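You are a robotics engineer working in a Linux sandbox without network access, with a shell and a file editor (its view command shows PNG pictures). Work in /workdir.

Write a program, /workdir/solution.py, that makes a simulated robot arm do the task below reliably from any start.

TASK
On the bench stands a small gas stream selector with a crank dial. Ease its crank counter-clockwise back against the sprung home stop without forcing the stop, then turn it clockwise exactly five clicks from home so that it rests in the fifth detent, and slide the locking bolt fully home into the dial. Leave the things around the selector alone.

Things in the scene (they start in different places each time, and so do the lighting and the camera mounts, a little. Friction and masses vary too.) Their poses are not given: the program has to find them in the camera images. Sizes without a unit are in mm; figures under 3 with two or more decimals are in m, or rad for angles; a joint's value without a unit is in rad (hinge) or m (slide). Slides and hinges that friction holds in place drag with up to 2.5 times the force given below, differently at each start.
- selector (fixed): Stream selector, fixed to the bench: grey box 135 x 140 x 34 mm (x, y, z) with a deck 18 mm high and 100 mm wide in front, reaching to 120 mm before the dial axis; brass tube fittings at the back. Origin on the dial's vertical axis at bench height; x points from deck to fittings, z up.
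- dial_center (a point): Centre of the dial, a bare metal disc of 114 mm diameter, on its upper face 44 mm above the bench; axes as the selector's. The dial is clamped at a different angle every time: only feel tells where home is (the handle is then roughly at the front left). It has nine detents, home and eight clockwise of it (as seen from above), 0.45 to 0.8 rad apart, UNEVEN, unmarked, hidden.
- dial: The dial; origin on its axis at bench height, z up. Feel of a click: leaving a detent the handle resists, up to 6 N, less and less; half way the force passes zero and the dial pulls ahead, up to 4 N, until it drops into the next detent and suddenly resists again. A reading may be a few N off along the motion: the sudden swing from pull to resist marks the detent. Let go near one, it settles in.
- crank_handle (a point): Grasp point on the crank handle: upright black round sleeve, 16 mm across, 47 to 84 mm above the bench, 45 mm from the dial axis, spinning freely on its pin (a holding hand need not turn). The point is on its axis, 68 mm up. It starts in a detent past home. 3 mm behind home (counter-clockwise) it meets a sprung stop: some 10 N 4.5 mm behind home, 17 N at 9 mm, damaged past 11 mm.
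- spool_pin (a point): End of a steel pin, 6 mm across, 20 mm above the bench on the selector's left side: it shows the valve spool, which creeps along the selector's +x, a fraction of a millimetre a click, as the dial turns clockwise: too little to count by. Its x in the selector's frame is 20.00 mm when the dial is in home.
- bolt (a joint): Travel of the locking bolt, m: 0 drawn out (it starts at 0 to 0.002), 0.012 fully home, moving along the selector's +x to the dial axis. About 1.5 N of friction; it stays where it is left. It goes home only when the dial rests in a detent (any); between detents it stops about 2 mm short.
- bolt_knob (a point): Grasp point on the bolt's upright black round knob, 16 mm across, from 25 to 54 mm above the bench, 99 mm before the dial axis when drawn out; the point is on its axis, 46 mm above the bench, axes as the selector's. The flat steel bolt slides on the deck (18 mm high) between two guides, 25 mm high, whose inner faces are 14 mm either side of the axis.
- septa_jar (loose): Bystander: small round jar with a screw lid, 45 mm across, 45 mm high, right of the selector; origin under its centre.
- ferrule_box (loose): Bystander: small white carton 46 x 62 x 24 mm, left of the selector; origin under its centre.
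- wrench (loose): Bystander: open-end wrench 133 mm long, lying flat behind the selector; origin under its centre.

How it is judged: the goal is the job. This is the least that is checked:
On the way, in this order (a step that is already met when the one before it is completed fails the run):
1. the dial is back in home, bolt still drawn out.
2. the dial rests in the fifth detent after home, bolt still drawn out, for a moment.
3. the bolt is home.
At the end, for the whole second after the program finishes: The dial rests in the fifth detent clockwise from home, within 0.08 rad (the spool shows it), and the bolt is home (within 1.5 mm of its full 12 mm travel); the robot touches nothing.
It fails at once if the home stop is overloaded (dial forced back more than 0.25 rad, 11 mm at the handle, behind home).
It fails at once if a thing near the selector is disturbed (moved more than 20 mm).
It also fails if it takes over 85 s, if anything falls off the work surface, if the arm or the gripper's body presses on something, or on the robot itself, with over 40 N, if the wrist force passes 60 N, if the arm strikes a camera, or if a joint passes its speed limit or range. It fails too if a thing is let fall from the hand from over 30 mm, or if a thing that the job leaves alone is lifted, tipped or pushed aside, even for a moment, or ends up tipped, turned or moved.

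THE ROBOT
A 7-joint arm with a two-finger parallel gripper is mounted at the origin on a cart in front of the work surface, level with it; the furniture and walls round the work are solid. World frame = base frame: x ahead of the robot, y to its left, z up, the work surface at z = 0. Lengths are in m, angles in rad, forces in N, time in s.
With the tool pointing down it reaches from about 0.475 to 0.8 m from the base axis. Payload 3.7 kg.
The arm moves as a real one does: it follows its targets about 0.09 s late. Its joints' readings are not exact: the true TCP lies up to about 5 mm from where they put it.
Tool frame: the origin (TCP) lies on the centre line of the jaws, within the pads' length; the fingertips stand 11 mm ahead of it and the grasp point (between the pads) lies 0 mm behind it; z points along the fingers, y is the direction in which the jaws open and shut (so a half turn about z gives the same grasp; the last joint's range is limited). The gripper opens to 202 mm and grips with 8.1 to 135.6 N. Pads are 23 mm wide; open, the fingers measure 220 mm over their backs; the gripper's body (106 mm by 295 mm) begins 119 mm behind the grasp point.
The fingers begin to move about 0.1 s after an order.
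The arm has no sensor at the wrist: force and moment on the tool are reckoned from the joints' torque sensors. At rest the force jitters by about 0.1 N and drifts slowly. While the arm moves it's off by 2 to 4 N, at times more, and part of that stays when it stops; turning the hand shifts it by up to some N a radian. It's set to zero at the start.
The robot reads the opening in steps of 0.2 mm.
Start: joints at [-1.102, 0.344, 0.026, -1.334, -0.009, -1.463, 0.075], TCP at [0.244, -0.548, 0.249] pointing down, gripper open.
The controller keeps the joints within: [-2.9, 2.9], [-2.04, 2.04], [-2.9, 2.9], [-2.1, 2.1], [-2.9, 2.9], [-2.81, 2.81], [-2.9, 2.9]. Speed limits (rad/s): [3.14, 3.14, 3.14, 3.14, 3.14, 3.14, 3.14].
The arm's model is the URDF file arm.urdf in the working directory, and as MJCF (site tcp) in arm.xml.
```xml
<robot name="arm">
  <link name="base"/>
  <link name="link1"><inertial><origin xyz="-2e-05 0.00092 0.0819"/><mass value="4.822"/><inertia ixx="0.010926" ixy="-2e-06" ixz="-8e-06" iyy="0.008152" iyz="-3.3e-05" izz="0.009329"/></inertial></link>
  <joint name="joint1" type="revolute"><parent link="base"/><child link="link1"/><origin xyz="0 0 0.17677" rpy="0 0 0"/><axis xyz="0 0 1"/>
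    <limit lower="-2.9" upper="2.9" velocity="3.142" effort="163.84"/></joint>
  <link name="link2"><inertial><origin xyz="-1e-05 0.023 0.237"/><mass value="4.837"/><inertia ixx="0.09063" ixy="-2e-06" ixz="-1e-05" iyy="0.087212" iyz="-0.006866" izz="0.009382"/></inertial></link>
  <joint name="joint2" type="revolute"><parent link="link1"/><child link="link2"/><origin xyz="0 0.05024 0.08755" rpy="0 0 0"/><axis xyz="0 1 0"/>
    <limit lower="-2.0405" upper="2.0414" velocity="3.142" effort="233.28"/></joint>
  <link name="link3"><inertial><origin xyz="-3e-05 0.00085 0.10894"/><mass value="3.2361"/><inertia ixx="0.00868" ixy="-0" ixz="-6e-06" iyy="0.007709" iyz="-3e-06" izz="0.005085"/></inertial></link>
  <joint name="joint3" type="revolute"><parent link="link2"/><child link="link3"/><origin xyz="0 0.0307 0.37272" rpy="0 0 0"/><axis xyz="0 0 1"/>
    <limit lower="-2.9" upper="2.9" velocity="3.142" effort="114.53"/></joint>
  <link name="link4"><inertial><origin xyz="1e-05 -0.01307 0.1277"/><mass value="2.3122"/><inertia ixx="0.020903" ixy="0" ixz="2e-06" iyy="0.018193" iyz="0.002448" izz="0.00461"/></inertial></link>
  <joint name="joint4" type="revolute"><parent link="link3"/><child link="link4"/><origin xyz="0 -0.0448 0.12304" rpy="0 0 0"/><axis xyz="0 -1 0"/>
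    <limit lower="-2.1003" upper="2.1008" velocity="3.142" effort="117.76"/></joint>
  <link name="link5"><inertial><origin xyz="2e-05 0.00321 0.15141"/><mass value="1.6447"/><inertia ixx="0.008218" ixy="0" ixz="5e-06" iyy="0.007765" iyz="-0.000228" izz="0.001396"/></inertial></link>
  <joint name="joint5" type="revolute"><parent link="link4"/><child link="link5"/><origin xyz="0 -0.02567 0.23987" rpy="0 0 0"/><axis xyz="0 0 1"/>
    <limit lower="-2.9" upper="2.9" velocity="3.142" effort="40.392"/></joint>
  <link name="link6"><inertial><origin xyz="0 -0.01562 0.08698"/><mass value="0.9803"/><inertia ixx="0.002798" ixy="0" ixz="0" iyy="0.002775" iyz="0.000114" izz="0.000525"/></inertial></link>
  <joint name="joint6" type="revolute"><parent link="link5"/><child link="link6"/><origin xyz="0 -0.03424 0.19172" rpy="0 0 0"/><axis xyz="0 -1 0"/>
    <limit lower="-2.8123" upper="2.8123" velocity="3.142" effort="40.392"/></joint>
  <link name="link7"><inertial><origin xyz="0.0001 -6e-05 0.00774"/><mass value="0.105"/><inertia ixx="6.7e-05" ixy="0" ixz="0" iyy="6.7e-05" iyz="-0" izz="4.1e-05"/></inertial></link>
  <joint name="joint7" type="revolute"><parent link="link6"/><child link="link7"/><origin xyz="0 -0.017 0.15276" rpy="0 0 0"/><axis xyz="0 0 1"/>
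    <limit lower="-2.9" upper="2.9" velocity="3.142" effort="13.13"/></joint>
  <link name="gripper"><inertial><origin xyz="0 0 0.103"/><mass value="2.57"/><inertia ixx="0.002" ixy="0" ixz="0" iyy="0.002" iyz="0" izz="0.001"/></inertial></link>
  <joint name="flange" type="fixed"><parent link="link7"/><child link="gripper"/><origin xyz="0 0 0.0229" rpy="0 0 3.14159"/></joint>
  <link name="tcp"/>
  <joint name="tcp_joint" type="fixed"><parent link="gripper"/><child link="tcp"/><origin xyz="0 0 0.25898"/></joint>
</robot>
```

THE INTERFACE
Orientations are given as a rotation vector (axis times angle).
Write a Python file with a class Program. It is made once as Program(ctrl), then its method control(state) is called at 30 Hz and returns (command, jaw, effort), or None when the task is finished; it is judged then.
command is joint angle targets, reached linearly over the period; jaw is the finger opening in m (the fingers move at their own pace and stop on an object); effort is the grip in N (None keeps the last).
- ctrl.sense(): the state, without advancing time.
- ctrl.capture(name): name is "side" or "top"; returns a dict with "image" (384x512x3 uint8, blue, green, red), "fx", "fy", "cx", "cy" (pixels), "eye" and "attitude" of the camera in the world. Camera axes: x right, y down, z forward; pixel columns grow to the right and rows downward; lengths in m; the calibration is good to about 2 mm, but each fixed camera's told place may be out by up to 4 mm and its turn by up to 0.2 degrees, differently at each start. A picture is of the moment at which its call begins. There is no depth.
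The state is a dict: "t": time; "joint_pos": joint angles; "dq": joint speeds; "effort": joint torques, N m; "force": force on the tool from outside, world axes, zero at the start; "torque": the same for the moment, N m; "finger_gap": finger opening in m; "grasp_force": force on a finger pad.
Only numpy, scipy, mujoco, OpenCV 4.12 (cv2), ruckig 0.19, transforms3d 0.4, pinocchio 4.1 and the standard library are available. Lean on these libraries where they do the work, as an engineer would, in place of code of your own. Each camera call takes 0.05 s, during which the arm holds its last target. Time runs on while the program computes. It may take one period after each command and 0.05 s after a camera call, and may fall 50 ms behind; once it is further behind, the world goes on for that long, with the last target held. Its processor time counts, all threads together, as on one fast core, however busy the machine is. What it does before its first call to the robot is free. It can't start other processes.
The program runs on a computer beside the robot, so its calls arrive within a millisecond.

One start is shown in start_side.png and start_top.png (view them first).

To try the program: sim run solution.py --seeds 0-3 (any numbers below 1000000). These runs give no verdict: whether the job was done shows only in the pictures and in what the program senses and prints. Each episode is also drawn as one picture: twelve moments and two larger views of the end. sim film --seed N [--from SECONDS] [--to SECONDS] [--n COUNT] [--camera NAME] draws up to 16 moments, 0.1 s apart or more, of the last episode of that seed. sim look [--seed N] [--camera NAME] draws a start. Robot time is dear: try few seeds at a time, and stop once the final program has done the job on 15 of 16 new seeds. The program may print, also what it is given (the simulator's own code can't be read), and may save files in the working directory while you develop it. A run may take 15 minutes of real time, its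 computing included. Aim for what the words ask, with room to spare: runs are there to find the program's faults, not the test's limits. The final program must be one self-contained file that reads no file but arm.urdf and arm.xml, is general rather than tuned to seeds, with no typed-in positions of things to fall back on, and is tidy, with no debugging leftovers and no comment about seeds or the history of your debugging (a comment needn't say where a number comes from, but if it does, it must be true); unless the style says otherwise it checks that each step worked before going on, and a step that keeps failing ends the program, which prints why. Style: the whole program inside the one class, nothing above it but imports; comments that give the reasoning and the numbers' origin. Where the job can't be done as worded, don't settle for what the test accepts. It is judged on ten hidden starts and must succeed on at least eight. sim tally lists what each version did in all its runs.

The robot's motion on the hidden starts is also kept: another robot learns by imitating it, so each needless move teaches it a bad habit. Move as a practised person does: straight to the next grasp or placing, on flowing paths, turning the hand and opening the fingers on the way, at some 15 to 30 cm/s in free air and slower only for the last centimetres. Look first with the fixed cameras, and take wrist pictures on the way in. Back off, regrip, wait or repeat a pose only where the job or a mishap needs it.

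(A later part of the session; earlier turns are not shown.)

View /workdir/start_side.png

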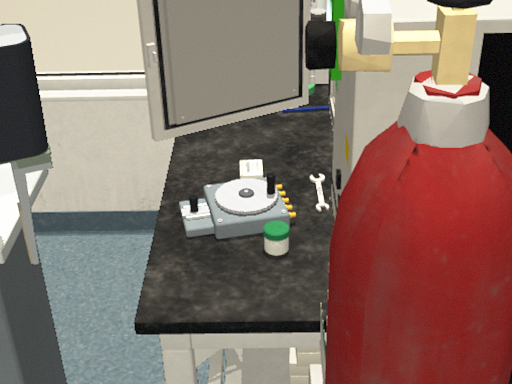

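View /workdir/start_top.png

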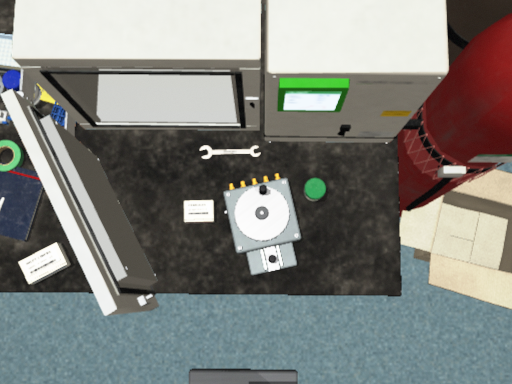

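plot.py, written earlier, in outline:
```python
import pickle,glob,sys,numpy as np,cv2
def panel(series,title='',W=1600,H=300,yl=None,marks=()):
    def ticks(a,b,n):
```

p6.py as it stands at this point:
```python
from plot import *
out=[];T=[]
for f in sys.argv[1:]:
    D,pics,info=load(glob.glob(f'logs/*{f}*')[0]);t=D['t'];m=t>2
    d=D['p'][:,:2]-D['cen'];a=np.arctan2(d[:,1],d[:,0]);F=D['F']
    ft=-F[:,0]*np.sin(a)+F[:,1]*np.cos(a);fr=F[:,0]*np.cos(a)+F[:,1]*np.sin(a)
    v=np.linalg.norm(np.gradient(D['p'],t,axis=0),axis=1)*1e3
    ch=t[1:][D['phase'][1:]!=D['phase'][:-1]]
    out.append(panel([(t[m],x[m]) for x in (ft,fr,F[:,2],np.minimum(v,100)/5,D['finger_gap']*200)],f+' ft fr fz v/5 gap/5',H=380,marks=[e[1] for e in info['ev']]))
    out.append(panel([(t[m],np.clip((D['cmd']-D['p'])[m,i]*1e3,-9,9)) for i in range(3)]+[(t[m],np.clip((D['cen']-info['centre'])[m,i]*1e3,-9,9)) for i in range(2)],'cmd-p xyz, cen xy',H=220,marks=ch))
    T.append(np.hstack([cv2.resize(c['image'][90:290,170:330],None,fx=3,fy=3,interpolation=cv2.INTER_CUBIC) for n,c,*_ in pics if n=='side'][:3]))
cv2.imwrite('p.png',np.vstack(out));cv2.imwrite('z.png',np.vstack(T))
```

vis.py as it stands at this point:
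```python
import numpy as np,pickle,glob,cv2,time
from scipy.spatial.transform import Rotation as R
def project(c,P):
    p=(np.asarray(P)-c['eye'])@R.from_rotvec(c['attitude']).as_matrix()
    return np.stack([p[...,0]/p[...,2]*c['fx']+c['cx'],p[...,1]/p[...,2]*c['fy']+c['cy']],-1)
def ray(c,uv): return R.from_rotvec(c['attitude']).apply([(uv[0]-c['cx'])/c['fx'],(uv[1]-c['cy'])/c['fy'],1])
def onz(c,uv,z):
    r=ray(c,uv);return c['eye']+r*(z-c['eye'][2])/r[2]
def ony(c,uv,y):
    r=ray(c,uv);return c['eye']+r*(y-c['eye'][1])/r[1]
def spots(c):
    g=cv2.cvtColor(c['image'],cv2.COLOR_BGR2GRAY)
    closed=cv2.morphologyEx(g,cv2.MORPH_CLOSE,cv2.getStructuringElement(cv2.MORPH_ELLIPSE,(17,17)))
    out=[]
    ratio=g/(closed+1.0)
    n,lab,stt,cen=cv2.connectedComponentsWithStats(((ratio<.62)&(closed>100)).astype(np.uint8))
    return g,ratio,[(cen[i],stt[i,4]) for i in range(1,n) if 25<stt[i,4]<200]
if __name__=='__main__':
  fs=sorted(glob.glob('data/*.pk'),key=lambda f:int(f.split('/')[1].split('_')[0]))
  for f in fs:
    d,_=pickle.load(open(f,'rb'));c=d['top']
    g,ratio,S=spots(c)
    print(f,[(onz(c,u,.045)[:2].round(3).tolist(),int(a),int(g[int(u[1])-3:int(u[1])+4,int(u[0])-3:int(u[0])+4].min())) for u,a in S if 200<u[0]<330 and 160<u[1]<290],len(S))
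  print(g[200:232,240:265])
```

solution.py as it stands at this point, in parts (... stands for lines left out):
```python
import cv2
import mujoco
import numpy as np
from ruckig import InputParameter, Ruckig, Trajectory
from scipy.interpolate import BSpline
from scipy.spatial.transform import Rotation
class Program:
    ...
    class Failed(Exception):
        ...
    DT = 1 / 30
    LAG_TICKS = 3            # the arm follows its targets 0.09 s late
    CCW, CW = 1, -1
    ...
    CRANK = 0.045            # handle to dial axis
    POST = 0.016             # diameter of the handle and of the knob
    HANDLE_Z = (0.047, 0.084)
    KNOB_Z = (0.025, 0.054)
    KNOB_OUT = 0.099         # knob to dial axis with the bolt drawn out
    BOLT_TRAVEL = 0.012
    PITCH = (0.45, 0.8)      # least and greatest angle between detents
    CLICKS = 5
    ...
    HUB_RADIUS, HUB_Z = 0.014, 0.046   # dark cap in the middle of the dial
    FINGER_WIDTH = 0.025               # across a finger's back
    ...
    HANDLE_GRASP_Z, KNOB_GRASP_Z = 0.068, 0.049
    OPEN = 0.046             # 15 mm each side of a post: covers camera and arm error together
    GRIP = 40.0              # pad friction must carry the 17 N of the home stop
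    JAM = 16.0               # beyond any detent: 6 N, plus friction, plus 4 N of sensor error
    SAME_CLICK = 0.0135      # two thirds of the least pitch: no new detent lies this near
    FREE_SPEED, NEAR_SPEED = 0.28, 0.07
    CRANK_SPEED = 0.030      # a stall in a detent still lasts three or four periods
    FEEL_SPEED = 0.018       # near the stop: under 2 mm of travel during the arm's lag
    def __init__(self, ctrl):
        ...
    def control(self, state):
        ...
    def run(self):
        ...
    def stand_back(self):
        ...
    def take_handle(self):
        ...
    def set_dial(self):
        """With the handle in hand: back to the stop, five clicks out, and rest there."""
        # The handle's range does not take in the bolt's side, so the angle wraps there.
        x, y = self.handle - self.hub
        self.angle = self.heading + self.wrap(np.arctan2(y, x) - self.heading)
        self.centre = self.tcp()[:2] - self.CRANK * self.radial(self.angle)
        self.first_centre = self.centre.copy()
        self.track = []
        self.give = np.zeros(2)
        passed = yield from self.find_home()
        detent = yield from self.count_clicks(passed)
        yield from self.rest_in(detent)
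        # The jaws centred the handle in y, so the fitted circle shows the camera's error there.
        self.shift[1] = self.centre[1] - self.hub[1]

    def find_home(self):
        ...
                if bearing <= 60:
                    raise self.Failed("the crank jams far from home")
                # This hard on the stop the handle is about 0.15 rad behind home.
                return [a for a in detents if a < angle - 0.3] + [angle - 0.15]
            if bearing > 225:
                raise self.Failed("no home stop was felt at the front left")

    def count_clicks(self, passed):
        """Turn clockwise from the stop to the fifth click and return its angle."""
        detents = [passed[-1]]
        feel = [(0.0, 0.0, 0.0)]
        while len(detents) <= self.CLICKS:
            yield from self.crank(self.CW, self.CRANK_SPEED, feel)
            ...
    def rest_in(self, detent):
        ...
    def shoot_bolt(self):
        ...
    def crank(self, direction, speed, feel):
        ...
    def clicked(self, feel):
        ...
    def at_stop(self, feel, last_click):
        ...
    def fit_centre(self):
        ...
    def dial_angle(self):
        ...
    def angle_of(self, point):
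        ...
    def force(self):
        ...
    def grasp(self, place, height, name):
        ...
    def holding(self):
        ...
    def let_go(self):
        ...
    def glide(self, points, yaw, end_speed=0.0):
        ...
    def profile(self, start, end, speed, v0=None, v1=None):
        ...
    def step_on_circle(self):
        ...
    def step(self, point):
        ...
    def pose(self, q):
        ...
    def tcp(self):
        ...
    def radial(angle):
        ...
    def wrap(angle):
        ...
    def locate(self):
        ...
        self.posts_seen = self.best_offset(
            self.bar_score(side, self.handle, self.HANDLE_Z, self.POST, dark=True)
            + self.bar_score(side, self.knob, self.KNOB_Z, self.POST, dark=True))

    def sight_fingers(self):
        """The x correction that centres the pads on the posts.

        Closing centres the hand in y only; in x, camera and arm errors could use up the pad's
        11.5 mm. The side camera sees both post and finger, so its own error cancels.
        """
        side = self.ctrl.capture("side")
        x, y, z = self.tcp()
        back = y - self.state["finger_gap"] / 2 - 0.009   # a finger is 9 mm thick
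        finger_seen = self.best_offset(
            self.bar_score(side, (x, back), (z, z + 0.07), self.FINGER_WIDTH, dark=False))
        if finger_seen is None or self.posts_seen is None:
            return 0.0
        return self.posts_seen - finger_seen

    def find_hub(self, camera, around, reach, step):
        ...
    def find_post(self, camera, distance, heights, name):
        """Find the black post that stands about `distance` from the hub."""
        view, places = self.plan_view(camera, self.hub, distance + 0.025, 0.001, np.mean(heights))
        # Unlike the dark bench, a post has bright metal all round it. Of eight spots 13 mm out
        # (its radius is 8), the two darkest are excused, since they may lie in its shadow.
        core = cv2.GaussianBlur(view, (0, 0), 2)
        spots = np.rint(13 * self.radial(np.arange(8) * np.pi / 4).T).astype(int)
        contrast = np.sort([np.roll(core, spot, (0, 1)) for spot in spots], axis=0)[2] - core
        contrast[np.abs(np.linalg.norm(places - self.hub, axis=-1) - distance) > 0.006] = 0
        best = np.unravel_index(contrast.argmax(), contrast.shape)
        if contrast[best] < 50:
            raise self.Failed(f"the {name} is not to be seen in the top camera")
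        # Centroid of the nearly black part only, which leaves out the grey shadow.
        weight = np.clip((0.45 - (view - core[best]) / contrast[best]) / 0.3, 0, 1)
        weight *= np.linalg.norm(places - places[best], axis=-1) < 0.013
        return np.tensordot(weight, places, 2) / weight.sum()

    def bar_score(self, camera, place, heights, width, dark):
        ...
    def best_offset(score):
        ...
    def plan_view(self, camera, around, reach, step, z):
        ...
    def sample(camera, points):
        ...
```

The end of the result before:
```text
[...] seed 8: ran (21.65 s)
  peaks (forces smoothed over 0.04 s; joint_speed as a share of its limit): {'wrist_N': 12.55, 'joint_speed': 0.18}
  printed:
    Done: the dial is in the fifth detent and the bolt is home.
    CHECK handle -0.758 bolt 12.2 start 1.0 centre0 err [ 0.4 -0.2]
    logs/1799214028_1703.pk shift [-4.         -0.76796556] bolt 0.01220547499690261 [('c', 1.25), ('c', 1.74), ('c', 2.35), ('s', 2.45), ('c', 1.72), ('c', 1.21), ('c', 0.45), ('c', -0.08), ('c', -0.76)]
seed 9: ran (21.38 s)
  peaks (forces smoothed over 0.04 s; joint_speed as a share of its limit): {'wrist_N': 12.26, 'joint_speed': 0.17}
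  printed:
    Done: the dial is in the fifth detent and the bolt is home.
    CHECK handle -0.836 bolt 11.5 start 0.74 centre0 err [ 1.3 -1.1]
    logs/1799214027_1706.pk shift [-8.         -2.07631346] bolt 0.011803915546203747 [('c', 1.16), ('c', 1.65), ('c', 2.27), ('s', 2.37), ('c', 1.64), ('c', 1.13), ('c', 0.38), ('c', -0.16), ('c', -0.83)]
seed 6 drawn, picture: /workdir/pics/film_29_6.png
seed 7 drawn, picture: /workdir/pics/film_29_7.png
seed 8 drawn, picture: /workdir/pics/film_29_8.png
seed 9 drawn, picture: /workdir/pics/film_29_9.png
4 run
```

```bash
cd /workdir; python3 - <<'E'
s=open('solution.py').read()
a='''        weight *= np.linalg.norm(places - places[best], axis=-1) < 0.013
        return np.tensordot(weight, places, 2) / weight.sum()
'''
assert a in s
s=s.replace(a,'''        found = places[best]
        for _ in range(2):
            near = weight * (np.linalg.norm(places - found, axis=-1) < 0.013)
            found = np.tensordot(near, places, 2) / near.sum()
        return found
''')
open('solution.py','w').write(s)
E
cat > margins.py <<'E'
from plot import *
np.set_printoptions(suppress=True,linewidth=200,precision=2)
for f in sorted(glob.glob('logs/*')):
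    D,pics,info=load(f);t=D['t'];o=f[-7:-3]
    d=D['p'][:,:2]-D['cen'];a=np.arctan2(d[:,1],d[:,0]);T=np.c_[-np.sin(a),np.cos(a)]
    ft=(D['F'][:,:2]*T).sum(1);dp=np.r_[0,(np.diff(D['p'][:,:2],axis=0)*T[1:]).sum(1)];dc=np.r_[0,(np.diff(D['cmd'][:,:2],axis=0)*T[1:]).sum(1)]
    ce=[e[1] for e in info['ev'] if e[0]=='click'];sw=[];pc=[];osw=[];opc=[]
    for ph,sg in (('find_home',1),('count_clicks',-1)):
        I=np.where([p.endswith(ph) for p in D['phase']])[0];tr=np.cumsum(dp)*sg;r=-sg*ft;S={}
        for i in I[8:]:
            w=np.arange(i-11,i+1);m=tr[w]>tr[i]-.0025;m[-3:]=True
            S[i]=(r[i]-r[w][m].min(),(sg*dp[i-2:i+1]).min()/max((sg*dc[i-5:i+1]).min(),1e-6))
        near=set(i for i in S if tr[i]-tr[I[0]]<(.006 if sg>0 else .0135) or (sg>0 and t[i]>max(c for c in ce if c<=t[I[-1]])))
        for c in ce:
            J=[i for i in S if -.15<t[i]-c<.45]
            if J and t[I[0]]<c<=t[I[-1]+1]:
                near|=set(J)
                if c!=ce[-1]: sw.append(max(S[i][0] for i in J if S[i][1]<.65));pc.append(min(S[i][1] for i in J))
        osw+=[S[i][0] for i in S if i not in near];opc+=[S[i][1] for i in S if i not in near]
    travel,ordered,resist=np.array(info['feel']).T;I=np.where([p.endswith('find_home') for p in D['phase']])[0];B=[]
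    for c in ce:
        if c>t[I[-1]+1]: break
        k=int(np.argmin(abs(t[I[0]:]-c)));past=travel-travel[k];free=np.argmax(past>.002);m=(past>.0045)&(past<.012)
        B.append((((ordered-travel)[m]-(ordered-travel)[free]).max()*1e3,(resist[m]-resist[k:free+1].max()).max(),resist[m].max()))
    B=np.array(B);st=[e for e in info['ev'] if e[0]=='stop'][0]
    A=np.unwrap(a);k=np.argmin(abs(t-st[1]));home=[e[2] for e in info['ev'] if e[0]=='click' and e[1]<st[1]][-1]
    print(o,f'click swing>={min(sw):.1f} pace<={max(pc):.2f} | other swing<={max(osw):.1f} pace>={min(opc):.2f} | ordinary',B[:-1].max(0) if len(B)>1 else '-','stop',B[-1],f'depth {(A[k:k+15].max()-A[k]+st[2]-home)*45:.1f}mm',f"maxR {np.abs(ft[I[0]:np.where([p.endswith('count_clicks') for p in D['phase']])[0][-1]]).max():.1f}")
E
python3 margins.py; python3 p6.py 1704 1706;  sim film --seed 9 --from 2.4 --to 17.8 --n 16 --camera side
```

View /workdir/p.png

```text
1706 click swing>=7.9 pace<=0.20 | other swing<=1.3 pace>=1.02 | ordinary [-0.11 -0.51  6.85] stop [ 1.72  4.1  11.26] depth 5.6mm maxR 11.3
1699 click swing>=8.2 pace<=0.18 | other swing<=1.3 pace>=0.99 | ordinary - stop [ 1.93  1.85 11.67] depth 5.7mm maxR 12.3
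1703 click swing>=7.9 pace<=0.20 | other swing<=1.5 pace>=1.04 | ordinary [-0.16 -1.86  6.85] stop [ 1.66  4.02 11.49] depth 5.6mm maxR 11.6
1704 click swing>=7.1 pace<=0.23 | other swing<=1.5 pace>=0.99 | ordinary [ 0.12 -0.48  7.56] stop [ 1.57  4.13 12.93] depth 5.5mm maxR 13.5
picture: /workdir/pics/part_1_9.png
```

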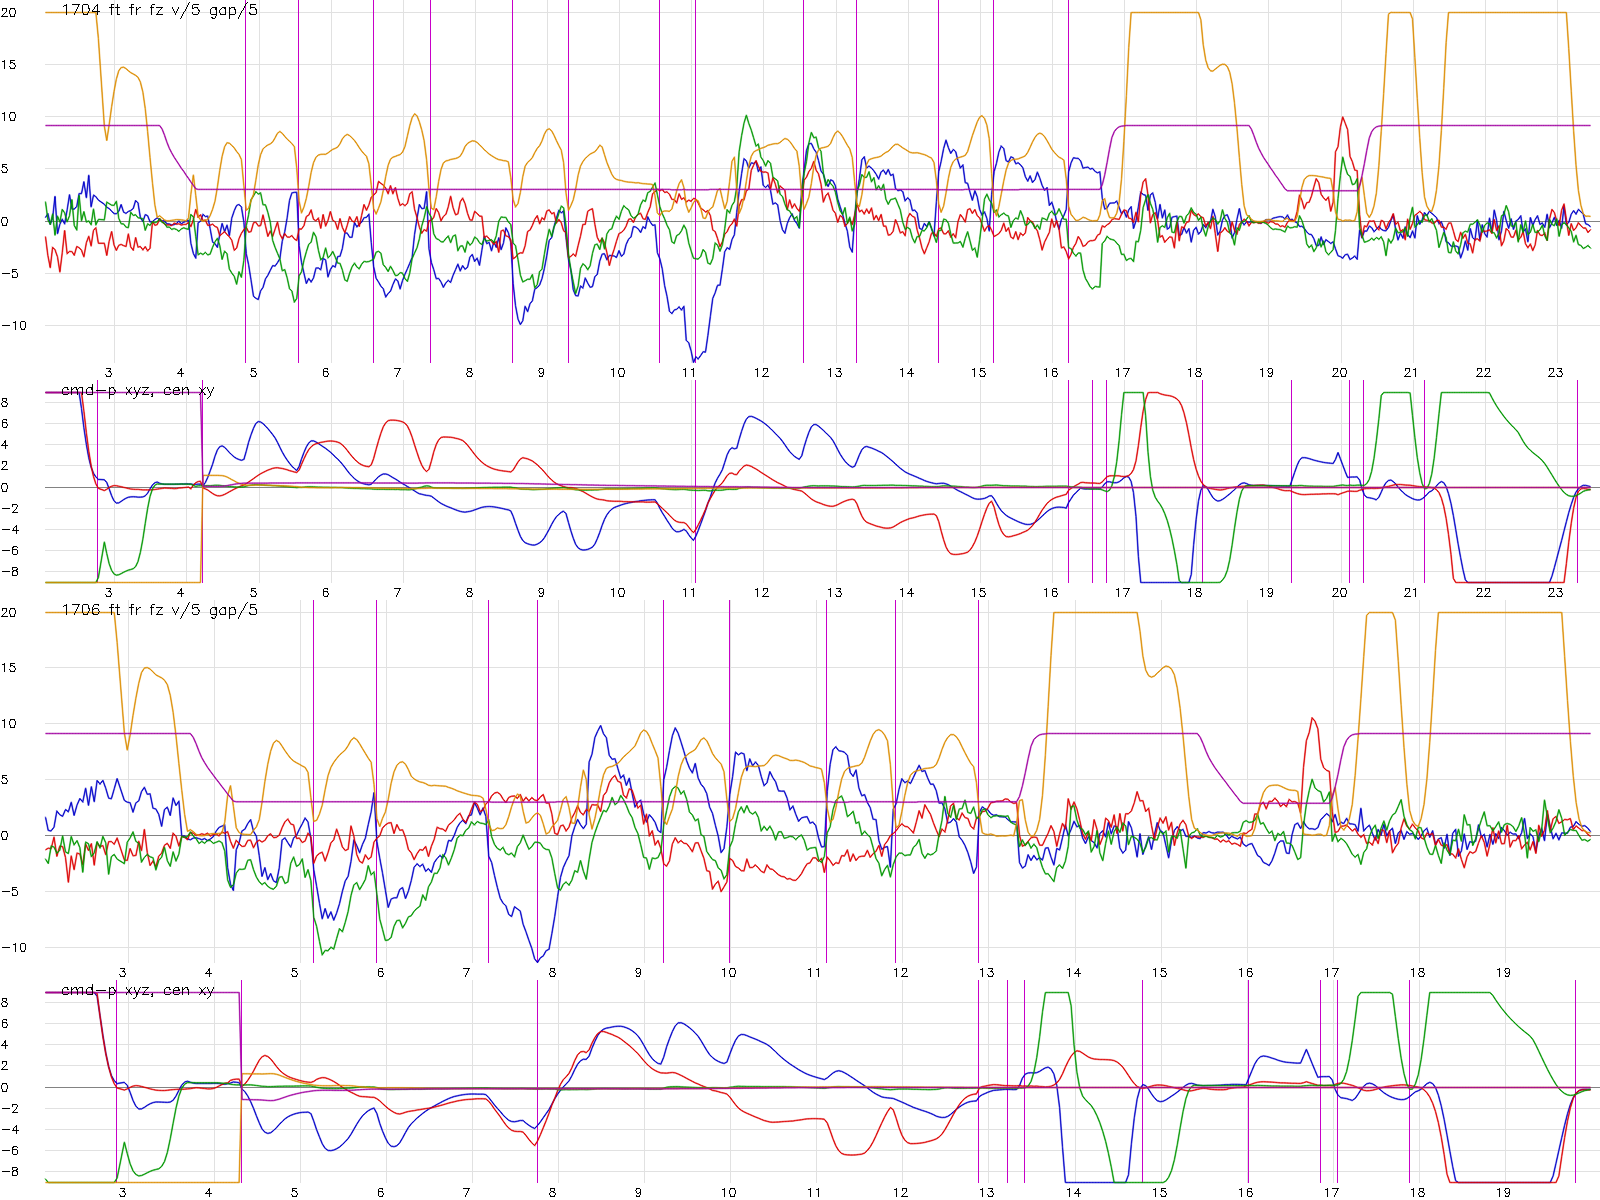

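View /workdir/pics/part_1_9.png

```bash
cd /workdir; sed -n 1,260p solution.py
```

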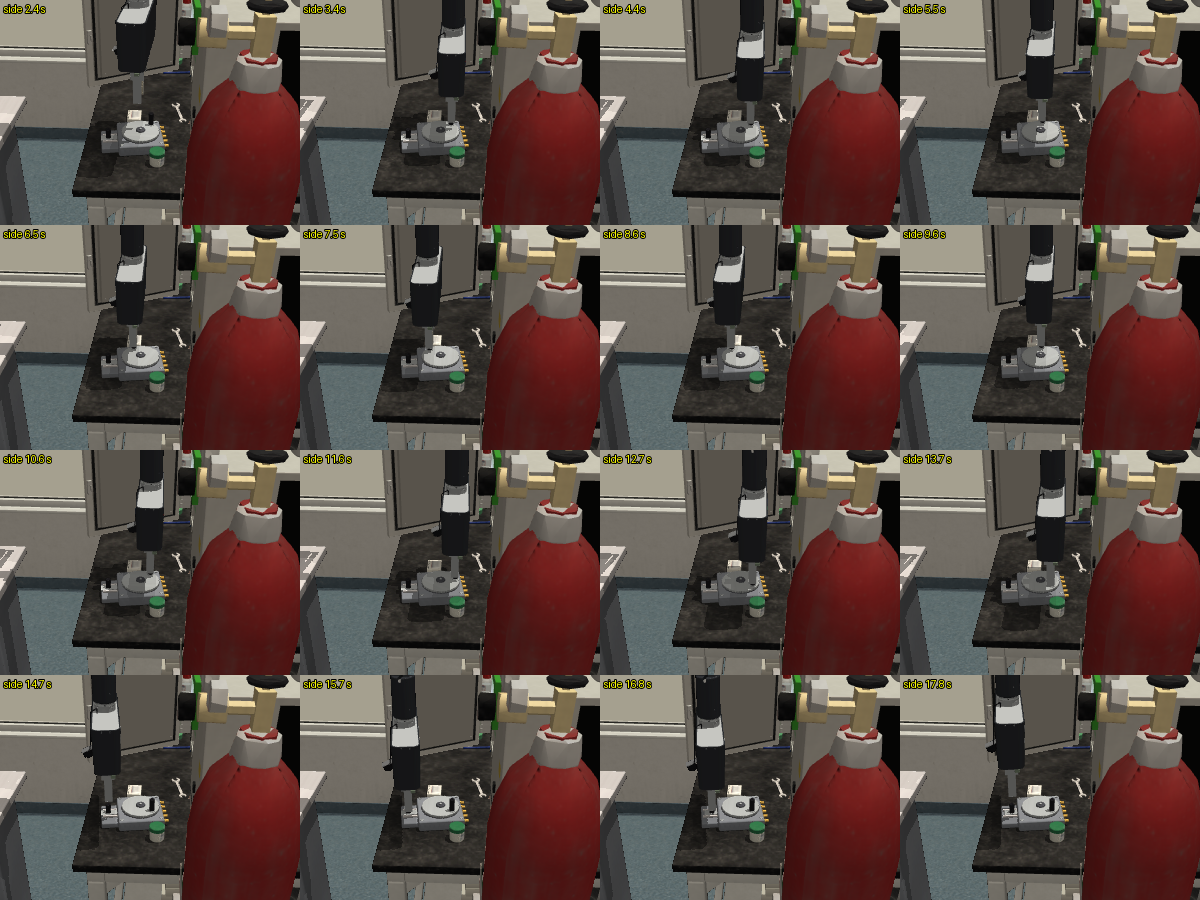

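```text
import cv2
import mujoco
import numpy as np
from ruckig import InputParameter, Ruckig, Trajectory
from scipy.interpolate import BSpline
from scipy.spatial.transform import Rotation


class Program:
    """Home the selector's dial, count five clicks by feel, and shoot the bolt.

    The job is a generator: each `yield` is one control period. Units are m, rad, N, s.
    Angles about the dial are counter-clockwise from the world's x axis.
    """

    class Failed(Exception):
        """A step did not work; the message says why."""

    DT = 1 / 30
    LAG_TICKS = 3            # the arm follows its targets 0.09 s late
    CCW, CW = 1, -1

    # From the task description.
    CRANK = 0.045            # handle to dial axis
    POST = 0.016             # diameter of the handle and of the knob
    HANDLE_Z = (0.047, 0.084)
    KNOB_Z = (0.025, 0.054)
    KNOB_OUT = 0.099         # knob to dial axis with the bolt drawn out
    BOLT_TRAVEL = 0.012
    PITCH = (0.45, 0.8)      # least and greatest angle between detents
    CLICKS = 5

    # Measured in the camera pictures.
    HUB_RADIUS, HUB_Z = 0.014, 0.046   # dark cap in the middle of the dial
    FINGER_WIDTH = 0.025               # across a finger's back

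    # The handle is held at its stated grasp point. The knob is held 3 mm above its own, so
    # that the fingertips (11 mm lower) stay above the 34 mm box as the bolt goes in.
    HANDLE_GRASP_Z, KNOB_GRASP_Z = 0.068, 0.049
    OPEN = 0.046             # 15 mm each side of a post: covers camera and arm error together
    GRIP = 40.0              # pad friction must carry the 17 N of the home stop

    JAM = 16.0               # beyond any detent: 6 N, plus friction, plus 4 N of sensor error
    SAME_CLICK = 0.0135      # two thirds of the least pitch: no new detent lies this near

    FREE_SPEED, NEAR_SPEED = 0.28, 0.07
    CRANK_SPEED = 0.030      # a stall in a detent still lasts three or four periods
    FEEL_SPEED = 0.018       # near the stop: under 2 mm of travel during the arm's lag

    def __init__(self, ctrl):
        cv2.setNumThreads(1)
        self.ctrl = ctrl
        self.model = mujoco.MjModel.from_xml_path("arm.xml")
        self.data = mujoco.MjData(self.model)
        self.state = ctrl.sense()
        self.q = self.state["joint_pos"].copy()
        self.target, turn = self.pose(self.q)
        self.yaw = np.arctan2(turn[1, 0], turn[0, 0])
        self.lookout = self.target.copy(), self.yaw   # clear of both cameras' view of the job
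        self.jaw = self.state["finger_gap"]
        self.zero = np.zeros(3)
        self.job = self.run()

    def control(self, state):
        self.state = state
        try:
            next(self.job)
        except StopIteration:
            return None
        return self.q.copy(), self.jaw, self.GRIP

    # ------------------------------------------------------------------ the job

    def run(self):
        try:
            for tries_left in (2, 1, 0):   # a try takes some 20 s at most, of the 85 allowed
                try:
                    yield from self.take_handle()
                    yield from self.set_dial()
                    break
                except self.Failed as why:
                    if not tries_left:
                        raise
                    print(f"Starting again: {why}.")
                    yield from self.stand_back()
            yield from self.shoot_bolt()
            print("Done: the dial is in the fifth detent and the bolt is home.")
        except self.Failed as why:
            print(f"Giving up: {why}.")
        yield from self.let_go()
        yield from self.glide([self.target + [0, 0, 0.06]], self.yaw)

    def stand_back(self):
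        """Let go and get out of the cameras' view of the selector."""
        yield from self.let_go()
        place, yaw = self.lookout
        if np.linalg.norm(self.target - place) > 0.01:
            above = np.r_[self.target[:2], place[2]]
            yield from self.glide([(self.target + above) / 2, above, place], yaw)

    def take_handle(self):
        """Find the selector and grip the crank handle."""
        self.locate()
        self.jaw = self.OPEN
        # The jaws open along y, so the wide gripper body lies parallel to the instrument
        # behind the selector. The fingertips arrive 12 mm above the handle.
        over = np.r_[self.handle, self.HANDLE_Z[1] + 0.023]
        midway = np.r_[(self.target[:2] + self.handle) / 2, self.target[2]]
        yield from self.glide([midway, over + [0, 0, 0.08], over], 0.0, self.NEAR_SPEED)
        self.shift = np.array([self.sight_fingers(), 0.0])   # from camera's places to the arm's
        yield from self.grasp(self.handle + self.shift, self.HANDLE_GRASP_Z, "handle")

    def set_dial(self):
        """With the handle in hand: back to the stop, five clicks out, and rest there."""
        # The handle's range does not take in the bolt's side, so the angle wraps there.
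        x, y = self.handle - self.hub
        self.angle = self.heading + self.wrap(np.arctan2(y, x) - self.heading)
        self.centre = self.tcp()[:2] - self.CRANK * self.radial(self.angle)
        self.first_centre = self.centre.copy()
        self.track = []
        self.give = np.zeros(2)
        passed = yield from self.find_home()
        detent = yield from self.count_clicks(passed)
        yield from self.rest_in(detent)
        # The jaws centred the handle in y, so the fitted circle shows the camera's error there.
        self.shift[1] = self.centre[1] - self.hub[1]

    def find_home(self):
        """Turn counter-clockwise until the stop is felt. Returns the detents met, home last."""
        # Friction can hold the dial anywhere around the crest between two detents, so the
        # starting place does not count as one: only felt clicks do.
        detents, last_click = [], -np.inf
        feel = [(0.0, 0.0, 0.0)]
        while True:
            # Home is roughly at the front left, 135 degrees from the selector's x axis:
            # slow down 35 degrees before that, and believe in no stop 75 degrees before it.
            bearing = np.degrees(self.dial_angle() - self.heading)
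            speed = self.FEEL_SPEED if bearing > 100 else self.CRANK_SPEED
            yield from self.crank(self.CCW, speed, feel)
            travel, _, resist = feel[-1]
            angle = self.dial_angle()
            if travel > max(last_click + self.SAME_CLICK, 0.003) and self.clicked(feel):
                detents.append(angle)
                last_click = travel
            if bearing > 60 and self.at_stop(feel, last_click):
                return detents
            if resist > self.JAM:
                if bearing <= 60:
                    raise self.Failed("the crank jams far from home")
                # This hard on the stop the handle is about 0.15 rad behind home.
                return [a for a in detents if a < angle - 0.3] + [angle - 0.15]
            if bearing > 225:
                raise self.Failed("no home stop was felt at the front left")

    def count_clicks(self, passed):
        """Turn clockwise from the stop to the fifth click and return its angle."""
        detents = [passed[-1]]
        feel = [(0.0, 0.0, 0.0)]
        while len(detents) <= self.CLICKS:
            yield from self.crank(self.CW, self.CRANK_SPEED, feel)
            angle = self.dial_angle()
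            since = detents[-1] - angle
            if since * self.CRANK > self.SAME_CLICK and self.clicked(feel):
                detents.append(angle)
            elif since > self.PITCH[1] + 0.07:   # still short of two of the least pitches
                raise self.Failed(f"click {len(detents)} was not felt")
            elif feel[-1][2] > self.JAM:
                raise self.Failed("the crank jams on the way out")
        # Each detent felt on the way back must have turned up again on the way out.
        for angle in passed:
            if angle > detents[-1] and np.abs(np.array(detents) - angle).min() > 0.2:
                raise self.Failed("the clicks felt in the two directions disagree")
        return detents[-1]

    def rest_in(self, detent):
        """Take the drive off the handle and check that it lies in the detent."""
        for tick in range(30):
            if tick < 6:
                self.angle += (detent - self.angle) / (6 - tick)
            else:
                self.angle += 0.15 * (detent - self.dial_angle())
            yield from self.step_on_circle()
            if tick >= 6 + self.LAG_TICKS and abs(self.dial_angle() - detent) < 0.025:
                return
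        raise self.Failed("the dial does not settle in the fifth detent")

    def shoot_bolt(self):
        """Move over to the knob, grip it and slide it towards the dial until it stops."""
        yield from self.let_go()
        knob = self.knob + self.shift
        # Rise until the fingertips clear the handle's top before moving sideways.
        clear = self.HANDLE_Z[1] + 0.035
        here = self.target[:2]
        yield from self.glide([np.r_[here, clear - 0.015], np.r_[here, clear], np.r_[knob, clear],
                               np.r_[knob, self.KNOB_Z[1] + 0.023]], self.heading, self.NEAR_SPEED)
        along = np.r_[self.radial(self.heading), 0]
        yield from self.grasp(knob, self.KNOB_GRASP_Z, "knob")
        start = self.tcp() @ along
        begun = np.clip(self.KNOB_OUT - np.linalg.norm(self.hub - self.knob), 0, 0.002)
        # Friction is under 4 N and the reading up to 4 N off, so 9 N with the knob standing
        # still is the end of the slide. If that comes early, lean on it harder once.
        for push in (9.0, 16.0):
            travel = []
            for _ in range(60):
                yield from self.step(self.target + along * 0.02 * self.DT)
                travel.append(begun + self.tcp() @ along - start)
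                still = len(travel) > 3 and travel[-1] - travel[-3] < 0.0003
                if still and -self.force() @ along > push:
                    break
            # Between detents the bolt stops 2 mm short; a camera pixel is 2 mm, and the
            # starting position is read to about a third of one.
            if travel[-1] > self.BOLT_TRAVEL - 0.0012:
                break
        else:
            raise self.Failed(f"the bolt stops at {travel[-1] * 1000:.1f} of 12 mm")
        self.bolt = travel[-1]
        # Ease off, so that the arm does not spring forward as the jaws open.
        slack = (self.target - self.tcp()) @ along - 0.001
        for _ in range(4):
            yield from self.step(self.target - along * slack / 4)

    # ------------------------------------------------------------------ feel

    def crank(self, direction, speed, feel):
        """One period of turning. Appends (travel, ordered travel, resistance) to `feel`."""
        travel, ordered, _ = feel[-1]
        last = (ordered - feel[-2][1]) / self.DT if len(feel) > 1 else 0.0
        advance = (last + np.clip(speed - last, -0.005, 0.005)) * self.DT   # 0.15 m/s^2
        self.angle += direction * advance / self.CRANK
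        before = self.tcp()
        yield from self.step_on_circle()
        self.fit_centre()
        # The refit may shift the target across the circle, but not along it.
        self.angle = self.angle_of(self.target)
        forward = direction * np.r_[self.radial(self.dial_angle() + np.pi / 2), 0]
        feel.append((travel + (self.tcp() - before) @ forward, ordered + advance,
                     -self.force() @ forward))

    def clicked(self, feel):
        """Has the dial just dropped into a detent?

        The force swings from pull to resist, by 7 to 10 N as measured, within 2 mm. The arm is
        soft (about 2 N/mm), so the handle also all but stands while that force builds up.
        Sensor error can mimic a part of the swing, but not the stall.
        """
        travel, ordered, resist = np.array(feel[-12:]).T
        recent = travel > travel[-1] - 0.0025
        recent[-3:] = True
        swing = resist[-1] - resist[recent].min()
        pace = np.diff(travel[-4:]).min() / np.diff(ordered[-7:]).min()
        return swing > 4 and pace < 0.65

    def at_stop(self, feel, last_click):
        """Is the handle, turning counter-clockwise, pressing on the home stop?

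        Past an ordinary detent the resistance fades and the handle keeps up with its target.
        Past home the stop comes in at 3 mm: the resistance grows and the handle falls behind.
        The test opens at 4.5 mm, where the stop gives some 10 N, far from its 11 mm limit.
        """
        travel, ordered, resist = np.array(feel).T
```

```bash
cd /workdir; python3 - <<'E'
from vis import *
d,_=pickle.load(open(glob.glob('data/0_*')[0],'rb'))
def tri(a,b):
    A=np.zeros((3,3));B=np.zeros(3);rs=[]
    for c,uv in((d['top'],a),(d['side'],b)):
        r=ray(c,np.array(uv)/2.5);r/=np.linalg.norm(r);M=np.eye(3)-np.outer(r,r);A+=M;B+=M@c['eye'];rs.append((M,c['eye']))
    p=np.linalg.solve(A,B);return p.round(3),round(np.linalg.norm(rs[0][0]@(p-rs[0][1])),4)
print('door corner',tri((397,760),(410,367)),'screw near',tri((390,682),(467,310)),'screw far',tri((247,393),(747,243)),'latch',tri((378,735),(397,150)))
print('display',tri((862,268),(855,210)),'instr base',onz(d['top'],np.array([900,348])/2.5,0))
E
python3 - <<'E'
s=open('/workdir/solution.py').read()
def rep(a,b):
    global s
    assert s.count(a)==1,a;s=s.replace(a,b)
rep('''            yield from self.shoot_bolt()
            print("Done: the dial is in the fifth detent and the bolt is home.")''','''            bolt = yield from self.shoot_bolt()
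            print(f"Done: the dial is in the fifth detent, the bolt home at {bolt * 1000:.1f} mm.")''')
rep('''        self.bolt = travel[-1]
''','')
rep('''along * slack / 4)
''','''along * slack / 4)
        return travel[-1]
''')
rep('''"""Move over to the knob, grip it and slide it towards the dial until it stops."""''','''"""Grip the knob and slide it towards the dial until it stops. Returns the bolt's travel."""''')
rep('''        # The handle's range does not take in the bolt's side, so the angle wraps there.
''','''        # The angle wraps at the bolt, which lies between home and the last detent.
''')
open('/workdir/solution.py','w').write(s)
E
cat > fault.txt <<'E'
Base2=Program
class Program(Base2):
    n=0;muted=0
    def sight_fingers(s):
        s.n+=1
        return Base2.sight_fingers(s)+(-0.025 if s.n==1 else 0)
    def count_clicks(s,p):
        s.out=True
        try: return (yield from Base2.count_clicks(s,p))
        finally: s.out=False
    def clicked(s,feel):
        if s.n==2 and getattr(s,'out',0) and .04<feel[-1][0]<.07: return False
        return Base2.clicked(s,feel)
    def grasp(s,*a):
        yield from Base2.grasp(s,*a)
        s.ctrl.capture('side')
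E
mkdir -p old2; mv logs/* old2/; cat solution.py wrap.txt fault.txt > devf.py; sim run devf.py --seeds 9
python3 - <<'E'
from plot import *
D,pics,info=load(glob.glob('logs/*')[0])
S=[c for n,c,p,t,g in pics if n=='side' and g<.02]
cv2.imwrite('z.png',np.hstack([cv2.resize(c['image'][140:260,180:300],None,fx=5,fy=5,interpolation=cv2.INTER_CUBIC) for c in S]))
E
```

View /workdir/z.png

```text
door corner (array([0.391, 0.155, 0.048]), np.float64(0.0047)) screw near (array([0.446, 0.154, 0.099]), np.float64(0.0008)) screw far (array([0.676, 0.275, 0.102]), np.float64(0.0013)) latch (array([0.405, 0.14 , 0.24 ]), np.float64(0.0013))
display (array([ 0.716, -0.189,  0.321]), np.float64(0.0013)) instr base [ 0.74172857 -0.26714196  0.        ]
seed 9: ran (43.83 s)
  peaks (forces smoothed over 0.04 s; joint_speed as a share of its limit): {'wrist_N': 13.93, 'joint_speed': 0.17}
  printed:
    Starting again: the jaws did not close on the handle.
    Starting again: click 2 was not felt.
    Done: the dial is in the fifth detent, the bolt home at 11.6 mm.
    CHECK handle -0.832 bolt 11.3 start 0.72 centre0 err [ 0.3 -0.4]
    logs/1799214126_1850.pk shift [-8.5        -2.06723913] bolt None [('c', 1.16), ('c', 1.66), ('c', 2.27), ('s', 2.37), ('c', 1.64), ('c', 1.16), ('c', 1.66), ('c', 2.28), ('s', 2.38), ('c', 1.64), ('c', 1.13), ('c', 0.38), ('c', -0.16), ('c', -0.84)]
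seed 9 drawn, picture: /workdir/pics/film_30_9.png
1 run
```

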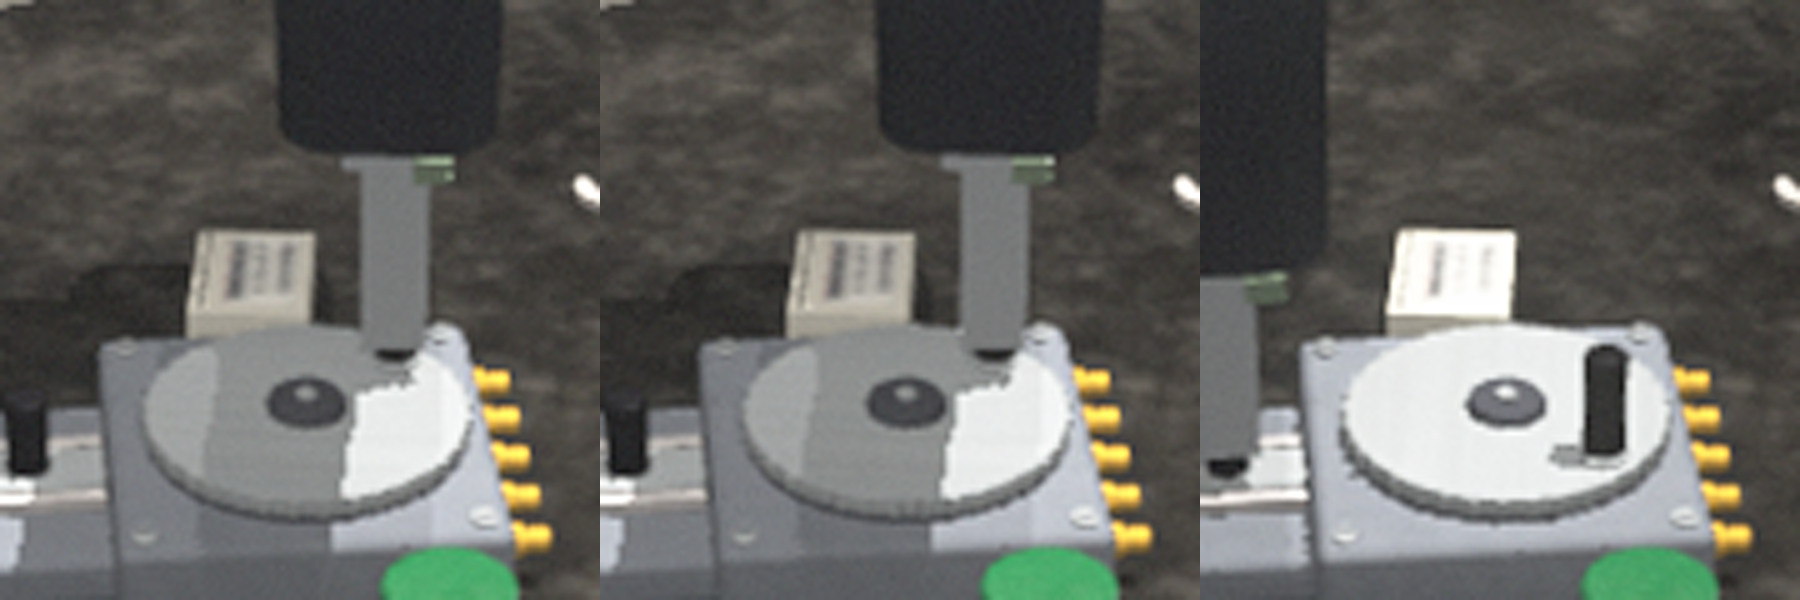

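```bash
cd /workdir; python3 - <<'E'
from vis import *
T=[]
for f in sorted(glob.glob('data/*.pk'))[:16]:
    c=pickle.load(open(f,'rb'))[0]['top'];im=cv2.resize(c['image'],None,fx=2,fy=2,interpolation=cv2.INTER_CUBIC)
    for p in([.446,.154,.099],[.676,.275,.102],[.405,.14,.24]):
        u=(project(c,p)*2+.5).astype(int);cv2.circle(im,tuple(map(int,u)),5,(0,0,255),1)
    T.append(im[290:650,130:370])
cv2.imwrite('z.png',np.vstack([np.hstack(T[:8]),np.hstack(T[8:])]))
s=open('solution.py').read()
def rep(a,b):
    global s
    assert s.count(a)==1,a;s=s.replace(a,b)
rep('''    JAM = 16''','''    # The gripper's body is 295 mm long in the jaws' direction. It has to lie roughly along y to
    # clear the instrument behind the selector, but the open oven door slants in from the left.
    # Turning the hand clockwise swings the body's left end away from it: some 25 mm of room
    # with the selector at its leftmost, going by the door's place in the two cameras.
    CRANK_YAW = np.radians(-15)   # from the world's x axis
    KNOB_YAW = np.radians(-25)    # from the selector's x axis

    JAM = 16''')
rep('''        # The jaws open along y, so the wide gripper body lies parallel to the instrument
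        # behind the selector. The fingertips arrive 12 mm above the handle.
        over = np.r_[self.handle, self.HANDLE_Z[1] + 0.023]
''','''        over = np.r_[self.handle, self.HANDLE_Z[1] + 0.023]   # fingertips 12 mm above its top
''')
rep("over], 0.0, self.NEAR_SPEED)","over], self.CRANK_YAW,\n                              self.NEAR_SPEED)")
rep("0.023]], self.heading, self.NEAR_SPEED)","0.023]],\n                              self.heading + self.KNOB_YAW, self.NEAR_SPEED)")
rep('''        x, y, z = self.tcp()
        back = y - self.state["finger_gap"] / 2 - 0.009   # a finger is 9 mm thick
        finger_seen = self.best_offset(
            self.bar_score(side, (x, back), (z, z + 0.07), self.FINGER_WIDTH, dark=False))
''','''        tcp = self.tcp()
        out = self.state["finger_gap"] / 2 + 0.0045   # to the middle of a 9 mm thick finger
        finger = tcp[:2] - out * self.radial(self.yaw + np.pi / 2)
        finger_seen = self.best_offset(self.bar_score(
            side, finger, (tcp[2] - 0.008, tcp[2] + 0.05), self.FINGER_WIDTH, dark=False))
''')
rep("FINGER_WIDTH = 0.025               # across a finger's back","FINGER_WIDTH = 0.026               # outline of the near finger in the side camera")
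rep("The knob is held 3 mm above its own","The knob is held 5 mm above its own")
rep("0.068, 0.049","0.068, 0.051")
rep("# The jaws centred the handle in y, so the fitted circle shows the camera's error there.","# The jaws, closing nearly along y, centred the handle: the circle shows the error in y.")
rep("Closing centres the hand in y only; in x,","Closing centres the hand across the pads only; in x,")
open('solution.py','w').write(s)
E
cat > short.txt <<'E'
Base2=Program
class Program(Base2):
    def run(s):
        s.locate();s.jaw=s.OPEN
        g=s.take_handle()
        for _ in g:
            if hasattr(s,'shift'): break
            yield
    def best_offset(s,score):
        o=np.linspace(-20,20,len(score));b=o[score.argmax()];print('peak',b,score.max().round(1),score[abs(o-b)>4].max().round(1))
        return Base2.best_offset(score)
E
mv logs/* old2/; cat solution.py wrap.txt short.txt > devf.py; sim run devf.py --seeds 1,2,6,7,8,9 | grep -v drawn
```

View /workdir/z.png

```text
seed 1: ran (4.57 s)
  peaks (forces smoothed over 0.04 s; joint_speed as a share of its limit): {'wrist_N': 2.11, 'joint_speed': 0.18}
  printed:
    peak 6.0 55.7 2.0
    peak 6.0 55.9 2.0
    peak 6.0 16.2 5.2
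    logs/1799214197_1909.pk shift [0. 0.] bolt None []
seed 2: ran (4.03 s)
  peaks (forces smoothed over 0.04 s; joint_speed as a share of its limit): {'wrist_N': 2.16, 'joint_speed': 0.16}
  printed:
    peak -2.0 74.9 4.7
    peak -2.0 74.4 4.4
    peak 3.5 15.1 7.9
    logs/1799214198_1913.pk shift [-5.5  0. ] bolt None []
seed 6: ran (4.27 s)
  peaks (forces smoothed over 0.04 s; joint_speed as a share of its limit): {'wrist_N': 2.2, 'joint_speed': 0.17}
  printed:
    peak 3.5 53.7 6.0
    peak 3.5 53.8 5.6
    peak 7.0 13.7 4.6
    logs/1799214197_1912.pk shift [-3.5  0. ] bolt None []
seed 7: ran (4.27 s)
  peaks (forces smoothed over 0.04 s; joint_speed as a share of its limit): {'wrist_N': 2.21, 'joint_speed': 0.17}
  printed:
    peak -3.5 68.0 2.2
    peak -3.5 67.6 2.5
    peak 0.5 4.4 1.4
    logs/1799214198_1914.pk shift [-4.  0.] bolt None []
seed 8: ran (4.6 s)
  peaks (forces smoothed over 0.04 s; joint_speed as a share of its limit): {'wrist_N': 2.06, 'joint_speed': 0.18}
  printed:
    peak 2.0 32.7 1.8
    peak 2.0 32.5 1.6
    peak 4.5 10.6 3.8
    logs/1799214203_1942.pk shift [-2.5  0. ] bolt None []
seed 9: ran (4.37 s)
  peaks (forces smoothed over 0.04 s; joint_speed as a share of its limit): {'wrist_N': 2.11, 'joint_speed': 0.17}
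  printed:
    peak -8.5 47.3 3.6
    peak -8.5 47.4 3.8
    peak -0.5 10.4 1.4
    logs/1799214203_1945.pk shift [-8.  0.] bolt None []
6 run
```

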